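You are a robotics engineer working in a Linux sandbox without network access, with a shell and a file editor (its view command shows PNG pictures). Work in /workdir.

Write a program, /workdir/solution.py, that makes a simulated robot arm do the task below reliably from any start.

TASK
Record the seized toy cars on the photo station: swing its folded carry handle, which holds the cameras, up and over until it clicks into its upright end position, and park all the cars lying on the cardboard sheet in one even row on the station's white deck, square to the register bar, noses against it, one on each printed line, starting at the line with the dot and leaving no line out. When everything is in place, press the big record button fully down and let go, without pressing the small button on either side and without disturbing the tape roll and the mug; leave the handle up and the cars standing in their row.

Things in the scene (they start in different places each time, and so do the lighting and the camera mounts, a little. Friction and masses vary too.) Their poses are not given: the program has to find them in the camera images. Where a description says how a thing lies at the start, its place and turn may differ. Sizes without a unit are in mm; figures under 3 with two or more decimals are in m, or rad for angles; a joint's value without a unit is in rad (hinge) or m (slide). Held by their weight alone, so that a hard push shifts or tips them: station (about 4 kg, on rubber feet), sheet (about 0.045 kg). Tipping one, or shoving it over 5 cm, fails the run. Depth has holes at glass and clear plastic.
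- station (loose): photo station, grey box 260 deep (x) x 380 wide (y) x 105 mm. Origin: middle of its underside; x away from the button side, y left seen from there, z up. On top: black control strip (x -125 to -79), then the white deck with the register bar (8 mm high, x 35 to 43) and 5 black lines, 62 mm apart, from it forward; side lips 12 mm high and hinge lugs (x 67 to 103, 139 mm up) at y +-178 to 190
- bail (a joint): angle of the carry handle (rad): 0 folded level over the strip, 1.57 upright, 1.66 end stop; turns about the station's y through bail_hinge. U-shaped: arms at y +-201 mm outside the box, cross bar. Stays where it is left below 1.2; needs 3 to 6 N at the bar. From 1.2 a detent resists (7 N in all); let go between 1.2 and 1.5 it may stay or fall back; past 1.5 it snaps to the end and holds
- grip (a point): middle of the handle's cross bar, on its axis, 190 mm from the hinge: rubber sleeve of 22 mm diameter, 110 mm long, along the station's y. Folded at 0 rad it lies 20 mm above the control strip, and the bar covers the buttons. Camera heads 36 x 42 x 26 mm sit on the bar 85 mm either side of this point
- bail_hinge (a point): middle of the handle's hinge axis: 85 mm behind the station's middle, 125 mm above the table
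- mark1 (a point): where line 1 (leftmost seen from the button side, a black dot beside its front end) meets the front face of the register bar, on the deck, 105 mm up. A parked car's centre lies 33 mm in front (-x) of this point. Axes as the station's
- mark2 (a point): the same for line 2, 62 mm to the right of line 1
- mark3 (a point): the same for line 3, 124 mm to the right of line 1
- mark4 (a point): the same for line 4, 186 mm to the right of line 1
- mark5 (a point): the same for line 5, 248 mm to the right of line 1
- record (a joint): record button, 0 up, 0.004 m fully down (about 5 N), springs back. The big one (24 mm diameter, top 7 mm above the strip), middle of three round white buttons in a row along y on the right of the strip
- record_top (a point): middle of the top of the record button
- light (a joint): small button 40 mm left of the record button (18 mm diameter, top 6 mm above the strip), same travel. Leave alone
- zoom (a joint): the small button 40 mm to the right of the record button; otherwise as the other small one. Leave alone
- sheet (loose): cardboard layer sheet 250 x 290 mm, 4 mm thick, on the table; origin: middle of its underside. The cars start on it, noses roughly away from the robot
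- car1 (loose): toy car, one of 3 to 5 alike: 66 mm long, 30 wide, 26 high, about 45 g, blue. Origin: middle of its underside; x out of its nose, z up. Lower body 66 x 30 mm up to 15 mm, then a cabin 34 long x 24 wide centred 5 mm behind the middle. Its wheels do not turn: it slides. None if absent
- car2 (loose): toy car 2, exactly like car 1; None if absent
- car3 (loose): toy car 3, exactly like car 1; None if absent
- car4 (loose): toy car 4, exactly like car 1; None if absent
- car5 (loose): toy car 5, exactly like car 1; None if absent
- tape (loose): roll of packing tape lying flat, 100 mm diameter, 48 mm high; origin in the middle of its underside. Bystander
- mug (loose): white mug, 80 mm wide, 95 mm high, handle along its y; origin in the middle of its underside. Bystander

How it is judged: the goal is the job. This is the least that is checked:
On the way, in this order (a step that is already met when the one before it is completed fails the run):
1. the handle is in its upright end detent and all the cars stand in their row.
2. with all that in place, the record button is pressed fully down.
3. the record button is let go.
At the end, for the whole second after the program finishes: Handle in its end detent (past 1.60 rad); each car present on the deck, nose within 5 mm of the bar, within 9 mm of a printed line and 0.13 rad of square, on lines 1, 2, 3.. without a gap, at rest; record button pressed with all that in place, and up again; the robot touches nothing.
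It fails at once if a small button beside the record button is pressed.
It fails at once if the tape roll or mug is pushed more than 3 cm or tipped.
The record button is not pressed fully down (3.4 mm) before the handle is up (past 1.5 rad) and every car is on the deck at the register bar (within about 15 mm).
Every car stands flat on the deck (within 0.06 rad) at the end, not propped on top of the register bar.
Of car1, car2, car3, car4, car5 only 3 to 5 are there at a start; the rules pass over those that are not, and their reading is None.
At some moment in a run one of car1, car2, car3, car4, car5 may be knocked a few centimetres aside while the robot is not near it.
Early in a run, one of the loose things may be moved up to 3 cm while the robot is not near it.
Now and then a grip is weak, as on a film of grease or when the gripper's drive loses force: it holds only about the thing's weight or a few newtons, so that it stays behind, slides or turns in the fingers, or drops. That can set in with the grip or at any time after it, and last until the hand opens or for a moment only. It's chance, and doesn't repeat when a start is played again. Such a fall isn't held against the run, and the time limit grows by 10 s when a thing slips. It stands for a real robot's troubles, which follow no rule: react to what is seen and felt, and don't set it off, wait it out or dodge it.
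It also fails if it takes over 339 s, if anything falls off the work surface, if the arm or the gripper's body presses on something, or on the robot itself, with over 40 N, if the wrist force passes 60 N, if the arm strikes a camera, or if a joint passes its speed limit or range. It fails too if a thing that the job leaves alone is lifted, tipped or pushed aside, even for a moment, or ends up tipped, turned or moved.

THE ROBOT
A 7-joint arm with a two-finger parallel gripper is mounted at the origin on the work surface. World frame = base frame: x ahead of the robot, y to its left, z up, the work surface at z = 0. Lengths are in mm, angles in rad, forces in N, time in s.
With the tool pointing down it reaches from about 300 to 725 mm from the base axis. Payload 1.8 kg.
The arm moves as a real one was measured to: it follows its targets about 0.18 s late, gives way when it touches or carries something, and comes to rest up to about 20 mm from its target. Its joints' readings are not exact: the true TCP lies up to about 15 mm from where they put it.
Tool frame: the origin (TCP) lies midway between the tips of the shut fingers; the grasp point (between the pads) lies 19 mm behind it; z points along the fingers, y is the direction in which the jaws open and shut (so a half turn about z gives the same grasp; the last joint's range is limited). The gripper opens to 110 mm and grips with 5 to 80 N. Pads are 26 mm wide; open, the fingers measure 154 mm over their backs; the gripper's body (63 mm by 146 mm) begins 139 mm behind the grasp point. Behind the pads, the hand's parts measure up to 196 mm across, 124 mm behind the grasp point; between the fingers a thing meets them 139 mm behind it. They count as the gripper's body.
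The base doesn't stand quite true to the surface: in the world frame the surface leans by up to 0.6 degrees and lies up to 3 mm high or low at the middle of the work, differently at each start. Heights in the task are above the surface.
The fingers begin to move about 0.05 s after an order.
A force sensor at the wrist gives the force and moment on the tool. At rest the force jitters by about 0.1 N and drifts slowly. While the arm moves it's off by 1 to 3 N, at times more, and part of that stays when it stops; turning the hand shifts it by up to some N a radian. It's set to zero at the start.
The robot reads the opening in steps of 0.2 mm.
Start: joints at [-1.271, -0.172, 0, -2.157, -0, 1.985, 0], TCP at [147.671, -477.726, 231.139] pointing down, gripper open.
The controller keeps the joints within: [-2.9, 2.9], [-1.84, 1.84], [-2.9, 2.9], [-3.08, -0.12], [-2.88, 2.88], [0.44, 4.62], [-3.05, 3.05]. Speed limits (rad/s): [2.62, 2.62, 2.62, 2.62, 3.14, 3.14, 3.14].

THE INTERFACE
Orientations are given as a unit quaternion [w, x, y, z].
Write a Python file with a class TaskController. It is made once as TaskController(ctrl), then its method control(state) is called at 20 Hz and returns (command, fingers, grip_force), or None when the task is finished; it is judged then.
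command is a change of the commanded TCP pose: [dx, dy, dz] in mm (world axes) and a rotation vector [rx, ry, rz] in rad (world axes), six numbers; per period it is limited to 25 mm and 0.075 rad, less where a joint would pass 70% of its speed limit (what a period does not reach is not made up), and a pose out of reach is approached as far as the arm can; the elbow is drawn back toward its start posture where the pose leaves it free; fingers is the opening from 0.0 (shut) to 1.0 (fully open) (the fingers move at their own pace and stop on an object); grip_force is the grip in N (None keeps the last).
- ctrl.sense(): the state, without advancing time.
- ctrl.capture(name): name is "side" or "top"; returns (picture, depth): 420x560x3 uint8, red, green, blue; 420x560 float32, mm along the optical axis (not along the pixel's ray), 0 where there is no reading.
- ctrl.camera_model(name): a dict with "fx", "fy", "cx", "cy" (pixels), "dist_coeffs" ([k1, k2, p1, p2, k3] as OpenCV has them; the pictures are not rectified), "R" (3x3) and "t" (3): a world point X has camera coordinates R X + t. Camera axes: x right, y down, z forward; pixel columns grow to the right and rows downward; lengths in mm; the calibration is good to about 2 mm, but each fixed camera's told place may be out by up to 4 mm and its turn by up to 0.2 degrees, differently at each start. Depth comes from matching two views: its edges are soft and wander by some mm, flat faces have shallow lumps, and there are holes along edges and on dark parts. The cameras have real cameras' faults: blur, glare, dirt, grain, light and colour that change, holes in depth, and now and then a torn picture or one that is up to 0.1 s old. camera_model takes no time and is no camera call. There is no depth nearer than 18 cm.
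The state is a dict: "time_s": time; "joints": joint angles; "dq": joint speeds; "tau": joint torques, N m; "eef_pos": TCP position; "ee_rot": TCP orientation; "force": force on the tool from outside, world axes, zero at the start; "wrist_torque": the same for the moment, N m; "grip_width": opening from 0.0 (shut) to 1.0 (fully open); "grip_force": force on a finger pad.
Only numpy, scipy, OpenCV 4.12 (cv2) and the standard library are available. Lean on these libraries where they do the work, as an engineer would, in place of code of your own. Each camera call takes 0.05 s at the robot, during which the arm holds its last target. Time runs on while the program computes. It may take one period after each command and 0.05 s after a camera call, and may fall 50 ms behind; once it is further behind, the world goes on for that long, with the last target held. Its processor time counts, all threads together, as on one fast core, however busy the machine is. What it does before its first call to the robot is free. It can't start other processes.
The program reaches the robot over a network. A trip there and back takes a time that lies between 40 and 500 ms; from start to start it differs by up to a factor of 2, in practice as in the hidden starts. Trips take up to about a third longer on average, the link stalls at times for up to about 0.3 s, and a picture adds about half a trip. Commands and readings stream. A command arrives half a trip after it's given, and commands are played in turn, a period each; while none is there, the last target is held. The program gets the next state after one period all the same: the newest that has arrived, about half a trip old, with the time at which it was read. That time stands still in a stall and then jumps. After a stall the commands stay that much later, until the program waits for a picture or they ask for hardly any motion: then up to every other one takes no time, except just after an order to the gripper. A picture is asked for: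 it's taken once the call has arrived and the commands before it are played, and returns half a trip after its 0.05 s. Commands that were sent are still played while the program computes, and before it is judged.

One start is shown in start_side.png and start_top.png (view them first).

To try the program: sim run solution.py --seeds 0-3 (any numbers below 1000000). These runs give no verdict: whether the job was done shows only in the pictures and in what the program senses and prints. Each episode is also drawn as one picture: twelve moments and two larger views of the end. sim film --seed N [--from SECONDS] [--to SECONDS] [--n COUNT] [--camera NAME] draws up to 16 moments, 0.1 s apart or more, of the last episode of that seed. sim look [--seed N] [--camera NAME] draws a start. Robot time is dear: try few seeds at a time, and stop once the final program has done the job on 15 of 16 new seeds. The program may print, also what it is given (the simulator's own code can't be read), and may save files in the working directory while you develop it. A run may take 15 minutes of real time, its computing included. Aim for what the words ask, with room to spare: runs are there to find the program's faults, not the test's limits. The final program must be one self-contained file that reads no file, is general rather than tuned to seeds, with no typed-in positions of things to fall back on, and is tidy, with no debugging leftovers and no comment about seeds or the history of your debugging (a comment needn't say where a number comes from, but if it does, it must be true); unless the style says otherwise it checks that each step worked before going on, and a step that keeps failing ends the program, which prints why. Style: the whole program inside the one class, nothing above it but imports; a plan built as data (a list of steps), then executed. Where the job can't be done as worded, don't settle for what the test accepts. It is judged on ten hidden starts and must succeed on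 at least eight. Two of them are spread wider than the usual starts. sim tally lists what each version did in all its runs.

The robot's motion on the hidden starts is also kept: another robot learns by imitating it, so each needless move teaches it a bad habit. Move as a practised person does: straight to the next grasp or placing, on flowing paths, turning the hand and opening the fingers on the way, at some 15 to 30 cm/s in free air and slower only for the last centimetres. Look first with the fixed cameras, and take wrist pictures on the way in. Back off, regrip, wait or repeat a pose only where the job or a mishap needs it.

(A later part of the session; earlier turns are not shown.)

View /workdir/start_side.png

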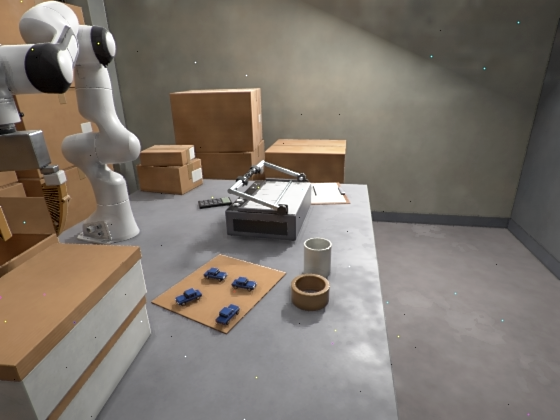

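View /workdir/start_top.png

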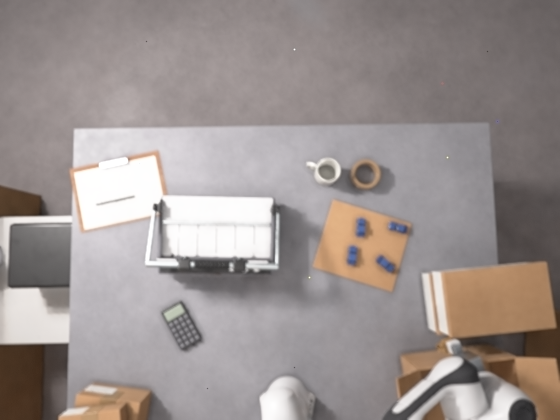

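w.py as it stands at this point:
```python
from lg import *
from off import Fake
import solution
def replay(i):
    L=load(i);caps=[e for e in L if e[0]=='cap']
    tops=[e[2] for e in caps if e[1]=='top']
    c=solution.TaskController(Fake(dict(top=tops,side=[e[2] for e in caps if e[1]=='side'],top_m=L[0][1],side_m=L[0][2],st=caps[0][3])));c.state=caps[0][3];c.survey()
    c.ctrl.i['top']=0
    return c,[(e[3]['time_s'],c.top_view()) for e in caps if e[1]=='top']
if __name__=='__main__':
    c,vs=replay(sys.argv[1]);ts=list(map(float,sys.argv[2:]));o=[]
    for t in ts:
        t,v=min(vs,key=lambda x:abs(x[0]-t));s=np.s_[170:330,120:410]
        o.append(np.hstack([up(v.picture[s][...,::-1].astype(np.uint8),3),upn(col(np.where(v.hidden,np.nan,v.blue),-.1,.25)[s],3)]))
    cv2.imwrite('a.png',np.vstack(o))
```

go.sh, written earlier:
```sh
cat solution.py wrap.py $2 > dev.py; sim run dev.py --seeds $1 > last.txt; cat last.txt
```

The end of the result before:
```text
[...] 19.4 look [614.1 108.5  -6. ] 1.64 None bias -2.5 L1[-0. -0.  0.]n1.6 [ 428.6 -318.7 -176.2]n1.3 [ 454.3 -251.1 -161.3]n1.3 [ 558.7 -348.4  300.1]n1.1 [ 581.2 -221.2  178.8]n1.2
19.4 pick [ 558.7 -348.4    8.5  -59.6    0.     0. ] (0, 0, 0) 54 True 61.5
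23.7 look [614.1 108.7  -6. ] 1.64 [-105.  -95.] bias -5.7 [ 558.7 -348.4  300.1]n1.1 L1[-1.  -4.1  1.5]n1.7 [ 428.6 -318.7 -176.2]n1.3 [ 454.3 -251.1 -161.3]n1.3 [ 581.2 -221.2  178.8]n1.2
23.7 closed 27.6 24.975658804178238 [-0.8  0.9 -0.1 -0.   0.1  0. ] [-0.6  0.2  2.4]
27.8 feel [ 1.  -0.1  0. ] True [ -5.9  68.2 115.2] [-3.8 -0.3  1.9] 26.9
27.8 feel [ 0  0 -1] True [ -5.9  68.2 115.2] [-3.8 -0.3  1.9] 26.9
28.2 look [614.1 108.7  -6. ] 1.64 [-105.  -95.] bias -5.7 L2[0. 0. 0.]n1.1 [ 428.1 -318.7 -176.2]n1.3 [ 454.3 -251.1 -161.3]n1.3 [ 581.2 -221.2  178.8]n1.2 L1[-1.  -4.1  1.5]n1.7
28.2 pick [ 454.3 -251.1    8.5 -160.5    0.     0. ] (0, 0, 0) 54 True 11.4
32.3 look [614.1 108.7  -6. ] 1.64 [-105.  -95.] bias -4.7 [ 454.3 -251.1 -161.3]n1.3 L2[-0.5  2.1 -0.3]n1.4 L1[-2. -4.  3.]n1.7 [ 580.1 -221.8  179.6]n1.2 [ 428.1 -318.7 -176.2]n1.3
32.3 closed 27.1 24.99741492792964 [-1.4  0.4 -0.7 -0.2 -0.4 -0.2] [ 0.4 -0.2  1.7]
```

```bash
cd /workdir; mkdir -p runs_b; cp runs/* runs_b/; cat > w2.py <<'E'
from w import *
o=[]
for a in sys.argv[1:]:
    i,t=a.split(':');c,vs=replay(i);t,v=min(vs,key=lambda x:abs(x[0]-float(t)));s=np.s_[170:320,120:420]
    p=v.picture[s];p=p*(230/np.percentile(p,99))
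    o.append(np.hstack([up(p[...,::-1].clip(0,255).astype(np.uint8),2),upn(col(np.where(v.hidden,np.nan,v.blue),-.1,.25)[s],2),upn(col(v.height[s],0,160),2)]))
cv2.imwrite('a.png',np.vstack(o))
E
python3 w2.py 15203:0 43824:0 43824:66.7 75178:16.8 69758:34.8 69758:87.8
```

View /workdir/a.png

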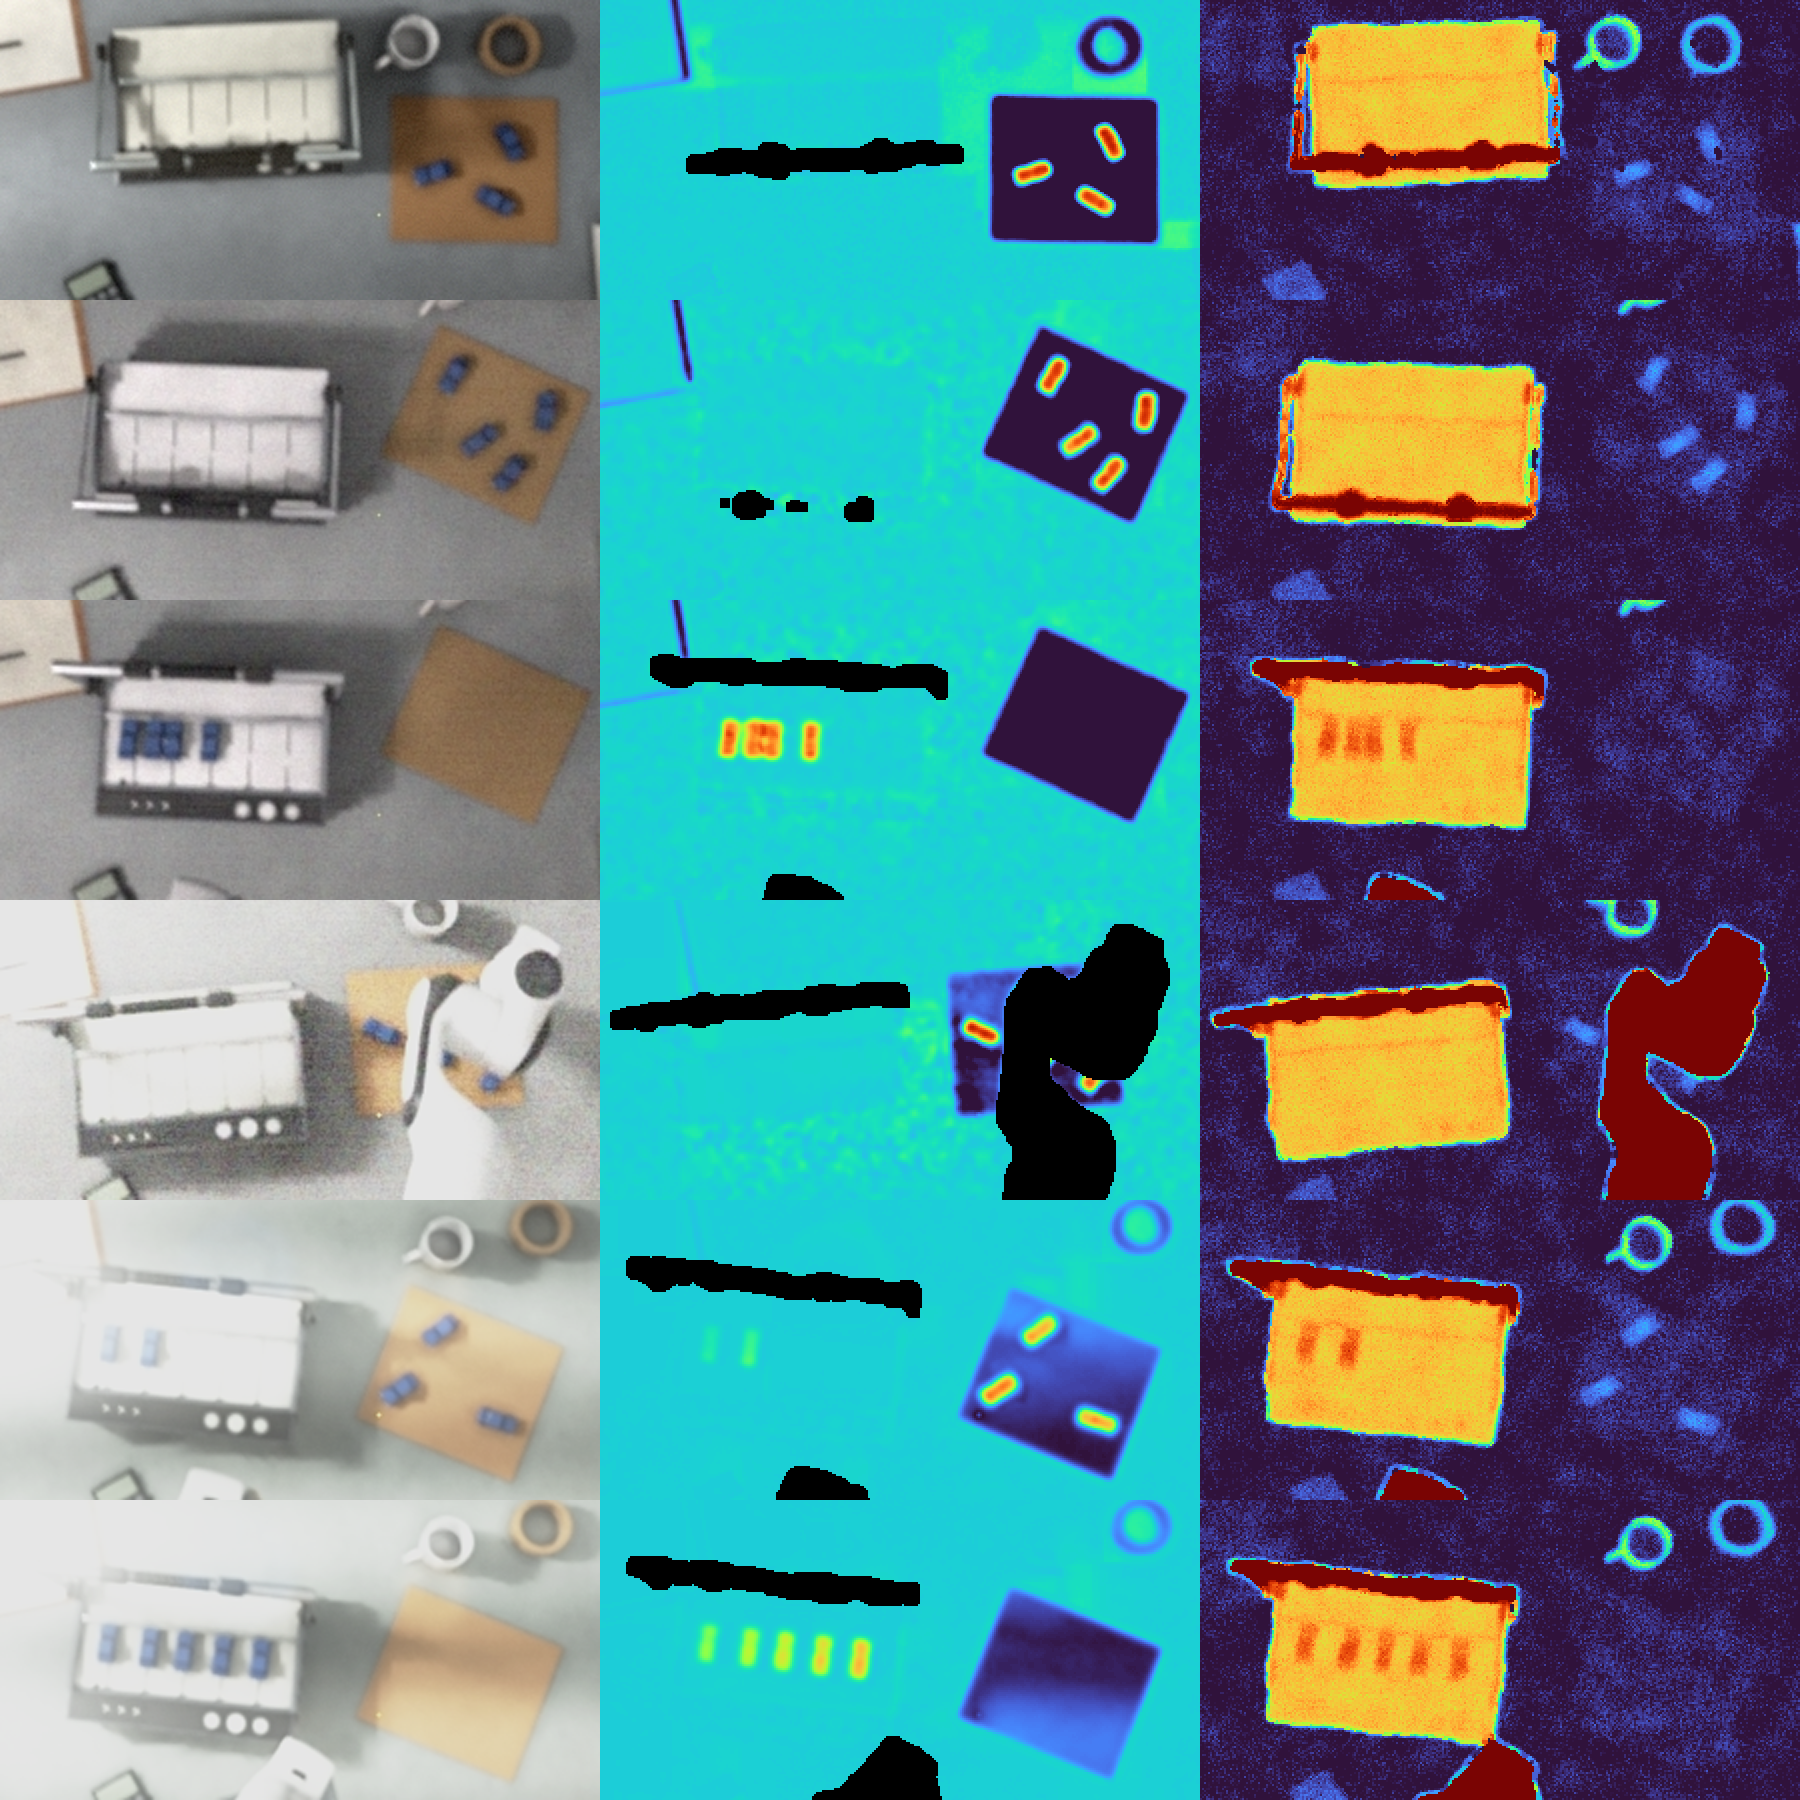

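```bash
cd /workdir && cat -n solution.py | sed -n 1,560p
```

```bash
cd /workdir && cat w.py w2.py wrap.py go.sh ed.py; ls runs runs_a runs_b data; sim tally
```

```text
     1	import itertools
     2	from collections import deque
     3	from functools import partial
     4	from types import SimpleNamespace
     5	
     6	import cv2
     7	import numpy as np
     8	from scipy.ndimage import convolve1d, gaussian_filter1d
     9	from scipy.optimize import least_squares
    10	from scipy.spatial.transform import Rotation
    11	
    12	
    13	class TaskController:
    14	    """Raises the photo station's handle, parks the toy cars in a row and presses record.
    15	
    16	    Lengths are in mm. Positions are in the scene frame: the top camera's idea of the world,
    17	    levelled so that the table is z = 0. A hand pose is [x, y, z, yaw, pitch, roll], all angles
    18	    zero when it points down with its jaws along y; a flat pose is [x, y, yaw]. Methods that move
    19	    the arm are generators of robot commands.
    20	    """
    21	
    22	    # Arm: modified DH rows (a, d, twist in quarter turns).
    23	    LINKS = ((0, 333, 0), (0, 0, -1), (0, 316, 1), (82.5, 0, 1), (-82.5, 384, -1), (0, 0, 1), (88, 0, 1))
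    24	    TOOL_LENGTH = 348.3
    25	    FLANGE_TO_TCP = 241.3
    26	    # How it follows its target, in SI units: springs and dampers at the joints and at the flange,
    27	    # joint friction, and a steady load. The values fit recorded moves.
    28	    JOINT_SPRINGS = np.diag([40.0, 30, 50, 25, 35, 25, 10])
    29	    JOINT_DAMPERS = np.diag([4.0, 6, 5, 5, 3, 2, 1])
    30	    FLANGE_SPRINGS = np.diag([400.0, 400, 400, 15, 15, 15])
    31	    FLANGE_DAMPERS = np.diag([37.0, 37, 37, 2, 2, 2])
    32	    FLANGE_MASS = 5.5
    33	    FRICTION = np.array([0.7, 1.05, 0.65, 1.0, 0.73, 0.55, 0.48])
    34	    JOINT_LOAD = np.array([0, 1.0, 0, -1.0, 0, -0.4, 0])
    35	    FLANGE_LOAD = 3.9
    36	    WRIST_RANGE = 2.85
    37	    PERIOD = 0.05
    38	    FULL_OPENING = 110.0
    39	    GRIP_FORCE = 25.0
    40	    FAST, NEAR, CREEP = 270.0, 80.0, 28.0
    41	    TURN_RATE = 1.25
    42	    JOINT_RATES = np.array([1.1, 1.1, 1.1, 1.1, 1.2, 1.2, 1.6])
    43	    DOWN = (0, 0, -1)
    44	
    45	    # Station, in its own frame.
    46	    DECK = 105.0
    47	    BOX_HALF = np.array([130.0, 190.0])
    48	    DECK_EDGE = -72.0
    49	    LINES = 124.0 - 62.0 * np.arange(5)
    50	    PARKED_X = 2.0
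    51	    HINGE_X, HINGE_Z = 85.0, 125.0
    52	    HANDLE_RADIUS, HANDLE_ARM_Y, HANDLE_STOP = 190.0, 201.0, 1.66
    53	    LANE_X, LANE_Z = -25.0, 152.0
    54	
    55	    SHEET = 4.0
    56	    CAR_HALF = np.array([33.0, 15.0])
    57	    WINDSCREEN = 0.75
    58	    TIP_HEIGHT = 4.5
    59	    RIGHTING_LEANS = (0.3, -0.58)
    60	
    61	    # ------------------------------------------------------------------ plan
    62	
    63	    def __init__(self, ctrl):
    64	        self.ctrl = ctrl
    65	        self.program = self.run()
    66	        self.cameras = {}
    67	        self.station = None
    68	        self.handle = None
    69	        self.button = None
    70	        self.cars = []
    71	        self.car_count = 0
    72	        self.clutter = []
    73	        self.row_checked = self.recorded = self.finished = False
    74	        self.hand_seen_at = []
    75	        self.errors = np.zeros(10)
    76	        self.error_information = np.diag(1 / np.r_[0.006, 0.005, 0.006, 0.006, 0.025, 0.015, 0.01, 5, 5, 4] ** 2)
    77	        self.side_error = -2.5
    78	        self.placings_seen = 0
    79	
    80	    def control(self, state):
    81	        self.state = state
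    82	        return next(self.program, None)
    83	
    84	    def make_plan(self):
    85	        """The job as a list of (name, test that it is done, action, tries allowed)."""
    86	        parking = [(f"park a car on line {line + 1}", partial(self.parked_on, line), partial(self.fill_line, line), 9)
    87	                   for line in range(self.car_count)]
    88	        return [("raise the handle", self.handle_is_up, self.raise_handle, 5),
    89	                *parking,
    90	                ("check the row", lambda: self.row_checked, self.check_row, 8),
    91	                ("press record", lambda: self.recorded, self.press_record, 4),
    92	                ("withdraw", lambda: self.finished, self.withdraw, 4)]
    93	
    94	    def run(self):
    95	        """Always works on the first step that is not done, so that what gets undone is done again."""
    96	        if not self.survey():
    97	            print("Giving up: the station, its handle and 3 to 5 cars were not found in the pictures.")
    98	            return
    99	        self.start_servo()
   100	        plan = self.make_plan()
   101	        troubles = {name: [] for name, *_ in plan}
   102	        while True:
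   103	            step = next((step for step in plan if not step[1]()), None)
   104	            if step is None:
   105	                print(f"Done: handle up, {self.car_count} cars parked, record pressed.")
   106	                return
   107	            name, _, action, tries = step
   108	            if len(troubles[name]) >= tries:
   109	                print(f"Giving up: could not {name}: {troubles[name][-1]}.")
   110	                return
   111	            trouble = yield from action()
   112	            troubles[name].append(trouble or "it did not stay done")
   113	            if trouble:
   114	                print(f"{self.state['time_s']:.1f} s, {name}: {trouble}.")
   115	
   116	    # ------------------------------------------------------------------ handle
   117	
   118	    def handle_is_up(self):
   119	        return self.handle > 1.53
   120	
   121	    def handle_grasp(self, angle, back=0.0):
   122	        """Hand pose around the cross bar; far from the base the hand leans to stay within reach."""
   123	        bar = self.from_station([self.HINGE_X - self.HANDLE_RADIUS * np.cos(angle), 0,
   124	                                 self.HINGE_Z + self.HANDLE_RADIUS * np.sin(angle)])
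   125	        lean = np.clip((np.hypot(*bar[:2]) - 570) / 450, 0, 0.5)
   126	        angles = [self.station[2] - np.pi / 2, 0, lean]
   127	        depth = min(21.0, bar[2] - self.DECK - 6)
   128	        return np.r_[bar + self.attitude(angles)[:, 2] * (depth - back), angles]
   129	
   130	    def raise_handle(self):
   131	        above = self.handle_grasp(self.handle, back=65)
   132	        yield from self.move([*self.swing_to(above), (above, self.FAST)], opening=64)
   133	        yield from self.settle()
   134	        self.sight_hand(track_station=True)
   135	        blocked = yield from self.move([(self.handle_grasp(self.handle, back=42), self.NEAR),
   136	                                        (self.handle_grasp(self.handle), self.NEAR)], until=self.force_over(12))
   137	        yield from self.settle()
   138	        held = not blocked and (yield from self.close_fingers()) and 14 < self.width() < 30
   139	        if held:
   140	            arc = np.linspace(self.handle, self.HANDLE_STOP - 0.02, 16)[1:]
   141	            strained = self.force_over(30)
   142	            stopped = yield from self.move([(self.handle_grasp(a), 160 if a < 1.3 else 110) for a in arc],
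   143	                                           until=lambda: strained() or self.width() < 12, free=False)
   144	            yield from self.hold(self.lag, free=False)
   145	            held = not stopped and self.width() > 12
   146	        yield from self.open_fingers(60)
   147	        self.look(side=True)
   148	        self.departure = [(self.backed_off(48), 150)]
   149	        if not self.handle_is_up():
   150	            return "the handle did not click into its end position" if held else "the bar was not held"
   151	
   152	    # ------------------------------------------------------------------ cars
   153	
   154	    def slot(self, line, short=0.0):
   155	        """Flat pose of a car on the line, at the bar or short of it."""
   156	        return np.r_[self.from_station([self.PARKED_X - short, self.LINES[line], 0])[:2], self.station[2]]
   157	
   158	    def slot_error(self, car, line):
   159	        x, y, _ = self.to_station([*car.pose[:2], 0])
   160	        return np.array([x - self.PARKED_X, y - self.LINES[line], self.wrap(car.pose[2] - self.station[2])])
   161	
   162	    def parked_on(self, line):
   163	        """The car that stands properly on the line, or None."""
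   164	        for car in self.cars:
   165	            if car.upright and car.base == self.DECK and np.all(np.abs(self.slot_error(car, line)) < (4.2, 7.0, 0.1)):
   166	                return car
   167	
   168	    def unparked(self):
   169	        parked = [self.parked_on(line) for line in range(self.car_count)]
   170	        return [car for car in self.cars if not any(car is other for other in parked)]
   171	
   172	    def in_the_way(self, line, held=None):
   173	        """Cars that take up the room a car and the fingers need on the line."""
   174	        def intrudes(car):
   175	            points = self.to_station(self.car_points(car))
   176	            return np.any((np.abs(points[:, 1] - self.LINES[line]) < 31) & (np.abs(points[:, 0] + 3) < 41))
   177	        return [car for car in self.cars if car is not held and car.base == self.DECK and intrudes(car)]
   178	
   179	    def fill_line(self, line):
   180	        """Brings a car to the line. One that cannot go there directly is first set out for a better grip."""
   181	        if len(self.cars) != self.car_count and not (yield from self.search_cars()):
   182	            return f"only {len(self.cars)} of {self.car_count} cars can be seen"
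   183	        for _ in range(2):
   184	            if any(not car.upright and car.looks < 3 for car in self.cars):
   185	                self.look()
   186	        if self.parked_on(line):
   187	            return None
   188	        candidates = self.in_the_way(line) or self.unparked()
   189	        moves = [move for car in candidates for move in self.moves_for(car, line)]
   190	        if not moves:
   191	            return "no car can be reached"
   192	        move = min(moves, key=lambda move: move.cost)
   193	        trouble = yield from self.pick(move, line)
   194	        if trouble:
   195	            return trouble
   196	        if move.parks:
   197	            return (yield from self.park(move, line))
   198	        return (yield from self.set_out(move, line))
   199	
   200	    def grasp_pose(self, flat, base, grasp):
   201	        """Hand pose for a grasp (turn from the car's heading, pitch, shift along the car)."""
   202	        turn, pitch, shift = grasp
   203	        angles = [flat[2] + turn, pitch, 0]
   204	        height = base + self.TIP_HEIGHT + 6 + 13 * abs(np.sin(pitch))
   205	        pads = np.r_[flat[:2] + shift * np.array([np.cos(flat[2]), np.sin(flat[2])]), height]
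   206	        return np.r_[pads + 6 * self.attitude(angles)[:, 2], angles]
   207	
   208	    def wrist_turns(self, pose):
   209	        """The copies of the pose, whole turns apart, that the last joint can take; none if out of easy reach."""
   210	        axis = self.attitude(pose[3:])[:, 2]
   211	        arm = pose[:3] - self.TOOL_LENGTH * axis - (0, 0, self.LINKS[0][1])
   212	        across = arm - axis * (arm @ axis)
   213	        if not 310 < np.linalg.norm(arm - self.LINKS[6][0] * across / np.linalg.norm(across)) < 700:
   214	            return []
   215	        bearing = np.arctan2(pose[1], pose[0])
   216	        yaws = bearing + self.wrap(pose[3] - bearing) + 2 * np.pi * np.array([-1, 0, 1])
   217	        return [np.r_[pose[:3], yaw, pose[4:]] for yaw in yaws if abs(yaw - bearing) < self.WRIST_RANGE]
   218	
   219	    def moves_for(self, car, line):
   220	        """Ways to take the car, each with its cost; the awkward ones only if the plain ones are tight."""
   221	        obstacles = self.obstacles(without=car)
   222	        free_line = not self.in_the_way(line, held=car)
   223	        plain = [((turn, 0, 0), 54) for turn in (0, np.pi)]
   224	        tight = [((turn, pitch, shift), opening) for turn in (0, np.pi) for pitch in (0, -0.3, 0.3)
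   225	                 for shift in (0, -12, 12) for opening in (54, 46, 40)]
   226	        lengthwise = [((turn, pitch, 0), opening) for turn in (-np.pi / 2, np.pi / 2) for pitch in (0, -0.3, 0.3)
   227	                      for opening in (88, 78)]
   228	        righting = [((turn, lean * np.sign(turn), 0), opening) for turn in (-np.pi / 2, np.pi / 2)
   229	                    for lean in (self.RIGHTING_LEANS[0], 0) for opening in (88, 78)]
   230	        moves = []
   231	        for options in (plain, tight + lengthwise) if car.upright else (righting,):
   232	            for grasp, opening in options:
   233	                goals = self.wrist_turns(self.grasp_pose(self.slot(line), self.DECK, grasp))
   234	                parks = bool(free_line and opening < 66 and goals and self.clearance(goals[0], 42, obstacles) > 4)
   235	                for pose in self.wrist_turns(self.grasp_pose(car.pose, car.base, grasp)):
   236	                    room = self.clearance(pose, opening, obstacles)
   237	                    goal = goals[0] if parks else None
   238	                    turning = abs(pose[3] - self.goal[3]) + (abs(pose[3] - goal[3]) + abs(self.wrap(goal[3])) if parks else 0)
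   239	                    cost = (turning + np.linalg.norm(pose[:2] - self.station[:2]) / 200 + 8 * max(0, 6 - room)
   240	                            + (40 if car.upright else -20) * abs(grasp[1]) + abs(grasp[2]) / 3 + abs(opening - (54 if opening < 66 else 88)) / 2
   241	                            + 25 * (not parks) + 10 * car.misses - 15 * (car.base == self.DECK))
   242	                    moves.append(SimpleNamespace(car=car, grasp=grasp, opening=opening, pose=pose, goal=goal,
   243	                                                 parks=parks, room=room, cost=cost))
   244	            if any(move.parks and move.room > 6 for move in moves):
   245	                break
   246	        return moves
   247	
   248	    def pick(self, move, line):
   249	        """Closes the fingers on the car where it stands, and looks at the deck meanwhile."""
   250	        car, pose = move.car, move.pose
   251	        above = self.backed_off(45, pose)
   252	        route = self.route_to(above)
   253	        if min(np.linalg.norm(place - above[:3]) for place in self.hand_seen_at) > 220:
   254	            yield from self.move(route, opening=move.opening)
   255	            yield from self.settle()
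   256	            self.sight_hand()
   257	            route = [(self.backed_off(34, pose), self.NEAR)]
   258	        bumped = yield from self.move([*route, (pose, self.NEAR)], opening=move.opening, until=self.force_over(9))
   259	        bumped = bumped or (yield from self.settle(until=self.force_over(7)))
   260	        firm = not bumped and (yield from self.close_fingers(meanwhile=partial(self.look, held=car)))
   261	        on_car = abs(self.width() + 2.5 - 2 * self.CAR_HALF[int(move.opening < 66)]) < 7.5
< truncated lines 262-309 >
...  309	        yield from self.release(self.new_car(self.slot(line), self.DECK, move.car.nose, placed_on=line), 46)
   310	        self.departure = [(self.backed_off(34) - np.r_[6 * ahead, 0, 0, 0], 130)]
   311	        if not seated:
   312	            yield from self.search_cars()
   313	            return "the car was not felt to meet the deck and the bar"
   314	
   315	    def set_out(self, move, line):
   316	        """Puts the car down where it is easy to take: well short of the bar on its line, or on the sheet.
   317	
   318	        A tumbled car is let go with the hand leaning toward the base, so that it tips over toward its wheels.
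   319	        """
   320	        car, grasp, headings = move.car, move.grasp, (0, -np.pi / 2, np.pi / 2)
   321	        if not car.upright:
   322	            grasp, headings = (grasp[0], self.RIGHTING_LEANS[1] * np.sign(grasp[0]), grasp[2]), (-1.3,)
   323	        places = [(np.r_[self.sheet_middle + step, heading], self.SHEET, 5 + np.hypot(*step) / 40 + 2 * abs(heading))
   324	                  for step in itertools.product((0, -40, 40, -80, 80), repeat=2) for heading in headings]
   325	        if car.upright and not self.in_the_way(line):
   326	            places.append((self.slot(line, short=24), self.DECK, 0))
   327	        obstacles, choices = self.obstacles(), []
   328	        for flat, base, cost in places:
   329	            space = np.linalg.norm(obstacles[:, :2] - flat[:2], axis=1).min()
   330	            for goal in self.wrist_turns(self.grasp_pose(flat, base, grasp)):
   331	                crowding = (base == self.SHEET) * max(0, 80 - space) / 4 + 5 * max(0, 6 - self.clearance(goal, move.opening, obstacles))
   332	                choices.append((cost + crowding + abs(goal[3] - move.pose[3]), flat, base, goal))
   333	        if not choices:
   334	            choices = [(0, car.pose, car.base, move.pose)]
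   335	        _, flat, base, goal = min(choices, key=lambda choice: choice[0])
   336	        if not (yield from self.carry(self.raised(goal, 45), self.raised(goal, 4 if car.upright else 8))):
   337	            return (yield from self.after_drop())
   338	        yield from self.feel(self.DOWN, 30, 1.5)
   339	        yield from self.release(self.new_car(flat, base, car.nose, car.upright), move.opening)
   340	        self.departure = [(self.backed_off(40), 130)]
   341	        if car.upright:
   342	            return "a car had to be set down for another grip"
   343	        yield from self.search_cars()
   344	        return "a tumbled car had to be turned over"
   345	
   346	    def release(self, car, opening):
   347	        """Lets go of the car, and looks at the sheet meanwhile."""
   348	        self.cars.append(car)
   349	        yield from self.open_fingers(opening, meanwhile=partial(self.look, held=car))
   350	
   351	    def after_drop(self):
   352	        self.departure = [(self.raised(self.goal, 30), 150)]
   353	        yield from self.search_cars()
   354	        return "the car slipped out of the fingers"
   355	
   356	    def search_cars(self):
   357	        """Draws the arm back until the top camera sees every car."""
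   358	        for bearing in (np.arctan2(self.goal[1], self.goal[0]), -0.8, 0.5):
   359	            vantage = np.array([335 * np.cos(bearing), 335 * np.sin(bearing), 290, bearing, 0, 0])
   360	            yield from self.move(self.route_to(vantage), opening=54)
   361	            yield from self.hold(self.lag)
   362	            for _ in range(2):
   363	                self.look(remember=False)
   364	                if len(self.cars) == self.car_count:
   365	                    return True
   366	        return False
   367	
   368	    # ------------------------------------------------------------------ record button
   369	
   370	    def over_strip(self, x, y, z):
   371	        """Hand pose at a point of the station, square to it if that needs little turning."""
   372	        point = self.from_station([x, y, z])
   373	        bearing = np.arctan2(point[1], point[0])
   374	        yaw = self.station[2] + np.pi * np.round((self.goal[3] - self.station[2]) / np.pi)
   375	        return np.r_[point, bearing + np.clip(yaw - bearing, -self.WRIST_RANGE, self.WRIST_RANGE), 0, 0]
   376	
   377	    def row_is_complete(self):
   378	        """Looks at the whole deck; a fault must show in two pictures."""
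   379	        for _ in range(2):
   380	            self.look(remember=False)
   381	            if self.handle_is_up() and all(self.parked_on(line) for line in range(self.car_count)):
   382	                return True
   383	        return False
   384	
   385	    def check_row(self):
   386	        """On the way to the button the hand stops in front of it, where it hides none of the cars."""
   387	        button_y = -95.0 if self.button is None else self.button[1]
   388	        yield from self.move(self.route_to(self.over_strip(-150, button_y, 165)), opening=6)
   389	        yield from self.hold(self.lag)
   390	        self.row_checked = self.row_is_complete() and self.button is not None
   391	        if not self.row_checked and (len(self.cars) != self.car_count or self.button is None):
   392	            yield from self.search_cars()
   393	            self.row_checked = not self.unparked() and len(self.cars) == self.car_count and self.button is not None
   394	        if not self.row_checked:
   395	            return "the row is not in order" if self.button is not None else "the buttons cannot be seen"
   396	
   397	    def press_record(self):
   398	        x, y = self.button - (0, self.side_error)
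   399	        top = self.DECK + 7
   400	        yield from self.move([*self.take_departure(), (self.over_strip(x, y, top + 26), 170),
   401	                              (self.over_strip(x, y, top + 5), self.NEAR)], opening=6)
   402	        yield from self.settle()
   403	        readings = yield from self.feel(self.DOWN, 42, 7.5)
   404	        self.departure = [(self.over_strip(x, y, top + 22), 120)]
   405	        if readings:
   406	            touch = max((travel for travel, resistance in readings if resistance < 1.8), default=readings[0][0])
   407	            self.recorded = readings[-1][0] - touch > 2.8
   408	        if not self.recorded:
   409	            self.row_checked = False
   410	            return "the button was not felt to go down"
   411	
   412	    def withdraw(self):
   413	        yield from self.move([*self.take_departure(), (self.over_strip(-165, self.button[1], 185), 180)])
   414	        yield from self.hold(self.lag)
   415	        self.finished = self.row_is_complete()
   416	        if not self.finished:
   417	            self.row_checked = self.recorded = False
   418	            return "the row was disturbed"
   419	
   420	    # ------------------------------------------------------------------ paths
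   421	
   422	    def backed_off(self, distance, pose=None):
   423	        pose = self.goal if pose is None else pose
   424	        return np.r_[pose[:3] - distance * self.attitude(pose[3:])[:, 2], pose[3:]]
   425	
   426	    @staticmethod
   427	    def raised(pose, height):
   428	        return pose + (0, 0, height, 0, 0, 0)
   429	
   430	    def take_departure(self):
   431	        """The waypoints that lead clear of what the hand last worked on; they open the next move."""
   432	        waypoints, self.departure = self.departure, []
   433	        return waypoints
   434	
   435	    def through(self, start, points, end, speed):
   436	        """Waypoints through the points to the end pose, the hand turning evenly on the way."""
   437	        chain = np.array([start[:3], *points, end[:3]])
   438	        run = np.cumsum(np.linalg.norm(np.diff(chain, axis=0), axis=1) + 1e-6)
   439	        return [(np.r_[point, start[3:] + (end[3:] - start[3:]) * share], speed)
   440	                for point, share in zip(chain[1:], run / run[-1])]
   441	
   442	    def swing_to(self, end):
   443	        """Waypoints that swing around the base, high over everything, toward the end pose."""
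   444	        waypoints = self.take_departure()
   445	        start = waypoints[-1][0] if waypoints else self.goal
   446	        bearings = [np.arctan2(pose[1], pose[0]) for pose in (start, end)]
   447	        radii = [np.hypot(*pose[:2]) for pose in (start, end)]
   448	        points = []
   449	        for share in (0.1, 0.3, 0.5, 0.7, 0.88):
   450	            bearing, radius = np.interp(share, (0, 1), bearings), np.interp(share, (0, 1), radii)
   451	            height = np.interp(share, (0, 0.1, 0.5, 1), (start[2], *[max(start[2], end[2]) + 40] * 2, end[2] + 25))
   452	            points.append([radius * np.cos(bearing), radius * np.sin(bearing), height])
   453	        return waypoints + self.through(start, points, end, self.FAST)[:-1]
   454	
   455	    def route_to(self, end):
   456	        """Waypoints to the end pose that enter and leave the deck sideways, in front of the raised handle."""
   457	        waypoints = self.take_departure()
   458	        start = waypoints[-1][0] if waypoints else self.goal
   459	        a, b = self.to_station(start[:3]), self.to_station(end[:3])
   460	
   461	        def on_deck(point):
   462	            return np.all(np.abs(point[:2]) < self.BOX_HALF)
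   463	
   464	        def lane(deck, other):
   465	            """Points from a place over the deck out toward another place."""
   466	            if deck[2] > self.HINGE_Z + self.HANDLE_RADIUS - 40 and deck[0] > self.LANE_X:
   467	                deck = np.array([self.LANE_X + 10, deck[1] + np.clip(other[1] - deck[1], -130, 130), deck[2]])
   468	                points, height = [deck], 250
   469	            else:
   470	                step = np.clip((other[1] - deck[1]) / 3, -35, 35)
   471	                points, height = [[min(deck[0], self.LANE_X), deck[1] + step, self.LANE_Z]], self.LANE_Z
   472	            if abs(other[1]) > self.BOX_HALF[1] and other[0] > -self.BOX_HALF[0] - 40:
   473	                reach = min(215 + 0.7 * np.clip(other[0] - self.LANE_X, 0, 100), abs(other[1]))
   474	                points.append([self.LANE_X, np.sign(other[1]) * reach, height])
   475	            return points
   476	
   477	        def rise(low, other):
   478	            """A point that lifts the path from a place beside the station to the lane's height."""
   479	            if low[2] > self.LANE_Z - 20:
   480	                return []
   481	            return [[*(low[:2] + 0.3 * (np.array(other[:2]) - low[:2])), self.LANE_Z - 18]]
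   482	
   483	        if np.linalg.norm(a - b) < 20 and abs(start[3] - end[3]) < 0.3:
   484	            points = []
   485	        elif on_deck(a) and on_deck(b):
   486	            points = lane(a, b) + lane(b, a)
   487	        elif on_deck(a):
   488	            points = lane(a, b)
   489	            points += rise(b, points[-1])
   490	        elif on_deck(b):
   491	            points = lane(b, a)[::-1]
   492	            points = rise(a, points[0]) + points
   493	        else:
   494	            points = rise(a, b) + rise(b, a)
   495	        return waypoints + self.through(start, [self.from_station(point) for point in points], end, self.FAST)
   496	
   497	    def obstacles(self, without=None):
   498	        """Points on the station, the raised handle, the cars and whatever else stands on the table."""
   499	        along_x, along_y = np.arange(-130, 131, 8.0), np.arange(-200, 201, 8.0)
   500	        radii = np.arange(0, 200, 8.0)
   501	        lean = np.array([-np.cos(self.handle), 0, np.sin(self.handle)])
   502	        hinge = np.array([self.HINGE_X - 10, 0, self.HINGE_Z])
   503	        points = [[x, y, self.DECK + 12] for x in along_x for y in (-190, -178, 178, 190)]
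   504	        points += [[x, y, z] for x, z in ((-130, self.DECK), (130, self.DECK), (36, self.DECK + 8)) for y in along_y]
   505	        points += [hinge + radius * lean + [0, y, 0] for radius in radii for y in (-208, -194, 194, 208)]
   506	        points += [hinge + self.HANDLE_RADIUS * lean + [x, y, 0] for x in (-8, 25) for y in along_y]
   507	        points += [[-105, y, self.DECK + 7] for y in np.arange(-145, -44, 5.0)]
   508	        cars = [self.car_points(car) for car in self.cars if car is not without]
   509	        return np.vstack([self.from_station(points), *cars, *self.clutter])
   510	
   511	    def car_points(self, car):
   512	        outline = [[x, y, 15] for x in np.linspace(-33, 33, 9) for y in (-15, 0, 15)]
   513	        outline += [[x, y, 26] for x in np.linspace(-22, 12, 5) for y in (-12, 12)]
   514	        return Rotation.from_euler("z", car.pose[2]).apply(outline) + [*car.pose[:2], car.base]
   515	
   516	    def clearance(self, pose, opening, obstacles):
   517	        """Distance from the hand and wrist to the nearest obstacle."""
   518	        points = (obstacles - pose[:3]) @ self.attitude(pose[3:])
   519	        points = points[np.hypot(points[:, 0], points[:, 1]) < 130]
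   520	        if not len(points):
   521	            return 50.0
   522	        wrist = self.box_distance(points, (15, 15, -330), (58, 58, 88))
   523	        return min(self.hand_distance(points, opening).min() - 2, wrist.min())
   524	
   525	    # ------------------------------------------------------------------ motion
   526	
   527	    def start_servo(self):
   528	        self.sent = self.kinematics(self.state["joints"])[:2]
   529	        self.slack = np.zeros(7)
   530	        self.trim = np.zeros(6)
   531	        self.opening = self.FULL_OPENING
   532	        self.departure = []
   533	        self.forces = deque([self.state["force"]], maxlen=7)
   534	        self.free_force = self.state["force"]
   535	        self.last_reading = -1.0
   536	        self.goal = np.zeros(6)
   537	        self.restart_from(self.state["joints"])
   538	
   539	    def restart_from(self, joints):
   540	        """Makes the pose that these joint readings stand for the goal, at rest."""
   541	        self.joints = np.array(joints)
   542	        self.recent_joints = deque([self.joints] * 3, maxlen=3)
   543	        self.goal = self.pose_of(joints)
   544	        self.trail = deque([self.goal] * (self.lag + 5), maxlen=self.lag + 5)
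   545	
   546	    def give_way(self):
   547	        """Stops pushing: the goal becomes the place where the hand is."""
   548	        self.slack[:] = 0
   549	        self.restart_from(self.state["joints"])
   550	
   551	    def halt(self):
   552	        """Breaks off a move; if the hand is pressing on something, it gives way."""
   553	        if np.linalg.norm(self.state["force"] - self.free_force) > 5:
   554	            self.give_way()
   555	        else:
   556	            self.restart_from(self.joints)
   557	
   558	    def tick(self, goal, free=True):
   559	        """One period's command toward the goal. In free air, what error remains is trimmed away."""
   560	        self.goal = np.array(goal, float)
```

```text
from lg import *
from off import Fake
import solution
def replay(i):
    L=load(i);caps=[e for e in L if e[0]=='cap']
    tops=[e[2] for e in caps if e[1]=='top']
    c=solution.TaskController(Fake(dict(top=tops,side=[e[2] for e in caps if e[1]=='side'],top_m=L[0][1],side_m=L[0][2],st=caps[0][3])));c.state=caps[0][3];c.survey()
    c.ctrl.i['top']=0
    return c,[(e[3]['time_s'],c.top_view()) for e in caps if e[1]=='top']
if __name__=='__main__':
    c,vs=replay(sys.argv[1]);ts=list(map(float,sys.argv[2:]));o=[]
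    for t in ts:
        t,v=min(vs,key=lambda x:abs(x[0]-t));s=np.s_[170:330,120:410]
        o.append(np.hstack([up(v.picture[s][...,::-1].astype(np.uint8),3),upn(col(np.where(v.hidden,np.nan,v.blue),-.1,.25)[s],3)]))
    cv2.imwrite('a.png',np.vstack(o))
from w import *
o=[]
for a in sys.argv[1:]:
    i,t=a.split(':');c,vs=replay(i);t,v=min(vs,key=lambda x:abs(x[0]-float(t)));s=np.s_[170:320,120:420]
    p=v.picture[s];p=p*(230/np.percentile(p,99))
    o.append(np.hstack([up(p[...,::-1].clip(0,255).astype(np.uint8),2),upn(col(np.where(v.hidden,np.nan,v.blue),-.1,.25)[s],2),upn(col(v.height[s],0,160),2)]))
cv2.imwrite('a.png',np.vstack(o))

import pickle as _pk, os as _os, traceback as _tb
_Base=TaskController
class _Ctrl:
    def __init__(s,c,o): s.c=c;s.o=o
    def sense(s): return s.c.sense()
    def camera_model(s,n): return s.c.camera_model(n)
    def capture(s,n):
        r=s.c.capture(n);s.o.put(('cap',n,(r[0],(r[1]*10).clip(0,65000).astype(np.uint16)),s.c.sense()));return r
class TaskController(_Base):
    def __init__(s,c):
        np.set_printoptions(suppress=True,precision=1,linewidth=200)
        s.id=str(int(abs(c.camera_model('top')['t'].sum())*1000)%100000)
        s.f=open(f'/workdir/runs/{s.id}.pkl','wb');print('ID',s.id)
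        s.put(('models',c.camera_model('top'),c.camera_model('side')))
        super().__init__(_Ctrl(c,s));s.phase='start'
    def put(s,x):
        if s.f.tell()<60e6 or x[0]!='cap': _pk.dump(x,s.f);s.f.flush()
    def say(s,*a):
        t=' '.join(str(x) for x in a);s.put(('say',s.state['time_s'],t))
    def control(s,st):
        r=super().control(st)
        if r is not None: s.put(('tick',s.phase,st,s.goal.copy(),s.pose_of(st['joints']),s.trim.copy(),s.opening,s.sent))
        return r
    def cars_text(s):
        o=[]
        for c in s.cars:
            if c.base>50:
                l=int(np.argmin(abs(s.LINES-s.to_station([*c.pose[:2],0])[1])));o.append(f'L{l+1}{s.slot_error(c,l)*[1,1,100]}n{c.nose:.1f}')
            else: o.append(f'{c.pose*[1,1,57.3]}n{c.nose:.1f}')
            if not getattr(c,'upright',True): o[-1]+='TUMBLED'
        return ' '.join(o)
    def survey(s):
        r=super().survey();s.say('survey',s.station*[1,1,100],s.handle,'lag',s.lag,s.cars_text());return r
    def look(s,*a,**k):
        super().look(*a,**k);s.say('look',s.station*[1,1,100],round(s.handle,2),s.button,'bias',round(s.side_error,1),s.cars_text())
    def sight_hand(s,*a,**k):
        b=s.pose_of(s.state['joints']);g=s.goal;super().sight_hand(*a,**k);s.say('sight',(s.goal-g)*[1,1,1,100,100,100],s.errors*np.r_[[1000]*7,1,1,1],s.station*[1,1,100])
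    def pick(s,m,*a):
        s.say('pick',m.pose*[1,1,1,57,57,57],m.grasp,m.opening,m.parks,round(m.room,1))
        return (yield from super().pick(m,*a))
    def feel(s,d,*a,**k):
        s.phase='feel';r=yield from super().feel(d,*a,**k);s.phase='felt'
        s.say('feel',np.array(d),bool(r),s.to_station(s.pose_of(s.state['joints'])[:3]),s.state['force'],round(s.width(),1));return r
for _n in('move','settle','hold','close_fingers','open_fingers'):
    def _mk(n):
        def f(s,*a,**k):
            s.phase=n
            r=yield from getattr(_Base,n)(s,*a,**k)
            if n=='close_fingers': s.say('closed',round(s.width(),1),s.state['grip_force'],(s.pose_of(s.state['joints'])-s.goal)*[1,1,1,100,100,100],s.state['force'])
            return r
        return f
    setattr(TaskController,_n,_mk(_n))
cat solution.py wrap.py $2 > dev.py; sim run dev.py --seeds $1 > last.txt; cat last.txt
s=open('solution.py').read()
def rep(a,b,n=1):
    global s
    assert s.count(a)==n,(s.count(a),a);s=s.replace(a,b)
def sect(a,b,new):
    global s
    i=s.index(a);j=s.index(b,i);s=s[:i]+new+s[j:]
def save(): open('solution.py','w').write(s)
data:
m0.pkl
m1.pkl
p0.pkl
p1.pkl
p2.pkl
p3.pkl
p4.pkl
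p5.pkl
p6.pkl
p7.pkl

runs:
15203.pkl
26051.pkl
26519.pkl
32095.pkl
35107.pkl
35450.pkl
41325.pkl
43824.pkl
66484.pkl
66948.pkl
69758.pkl
75178.pkl

runs_a:
26519.pkl
35107.pkl
41325.pkl
66484.pkl

runs_b:
15203.pkl
26051.pkl
26519.pkl
32095.pkl
35107.pkl
35450.pkl
41325.pkl
43824.pkl
66484.pkl
66948.pkl
69758.pkl
75178.pkl
version 1, probe.py: 8 runs, on seeds 0-7; peak wrist force 0 N, highest fall 0 mm, largest shift of a thing to be left alone 0 mm
version 2, probe2.py: 2 runs, on seeds 0-1; peak wrist force 2 N, highest fall 0 mm, largest shift of a thing to be left alone 0 mm
version 3, dev.py: 1 runs, on seeds 0; peak wrist force 15 N, highest fall 0 mm, largest shift of a thing to be left alone 3 mm
version 4, dev.py: 1 runs, on seeds 0; peak wrist force 15 N, highest fall 0 mm, largest shift of a thing to be left alone 0 mm
version 5, dev.py: 4 runs, on seeds 0-3; peak wrist force 17 N, highest fall 0 mm, largest shift of a thing to be left alone 0 mm
version 6, dev.py: 2 runs, on seeds 0-1; peak wrist force 6 N, highest fall 122 mm, largest shift of a thing to be left alone 0 mm
version 7, dev.py: 2 runs, on seeds 1-2; peak wrist force 45 N, highest fall 2 mm, largest shift of a thing to be left alone 52 mm
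version 8, dev.py: 1 runs, on seeds 2; peak wrist force 14 N, highest fall 3 mm, largest shift of a thing to be left alone 0 mm
version 9, dev.py: 8 runs, on seeds 4-11; peak wrist force 17 N, highest fall 4 mm, largest shift of a thing to be left alone 0 mm
The program as it stands hasn't run.
```

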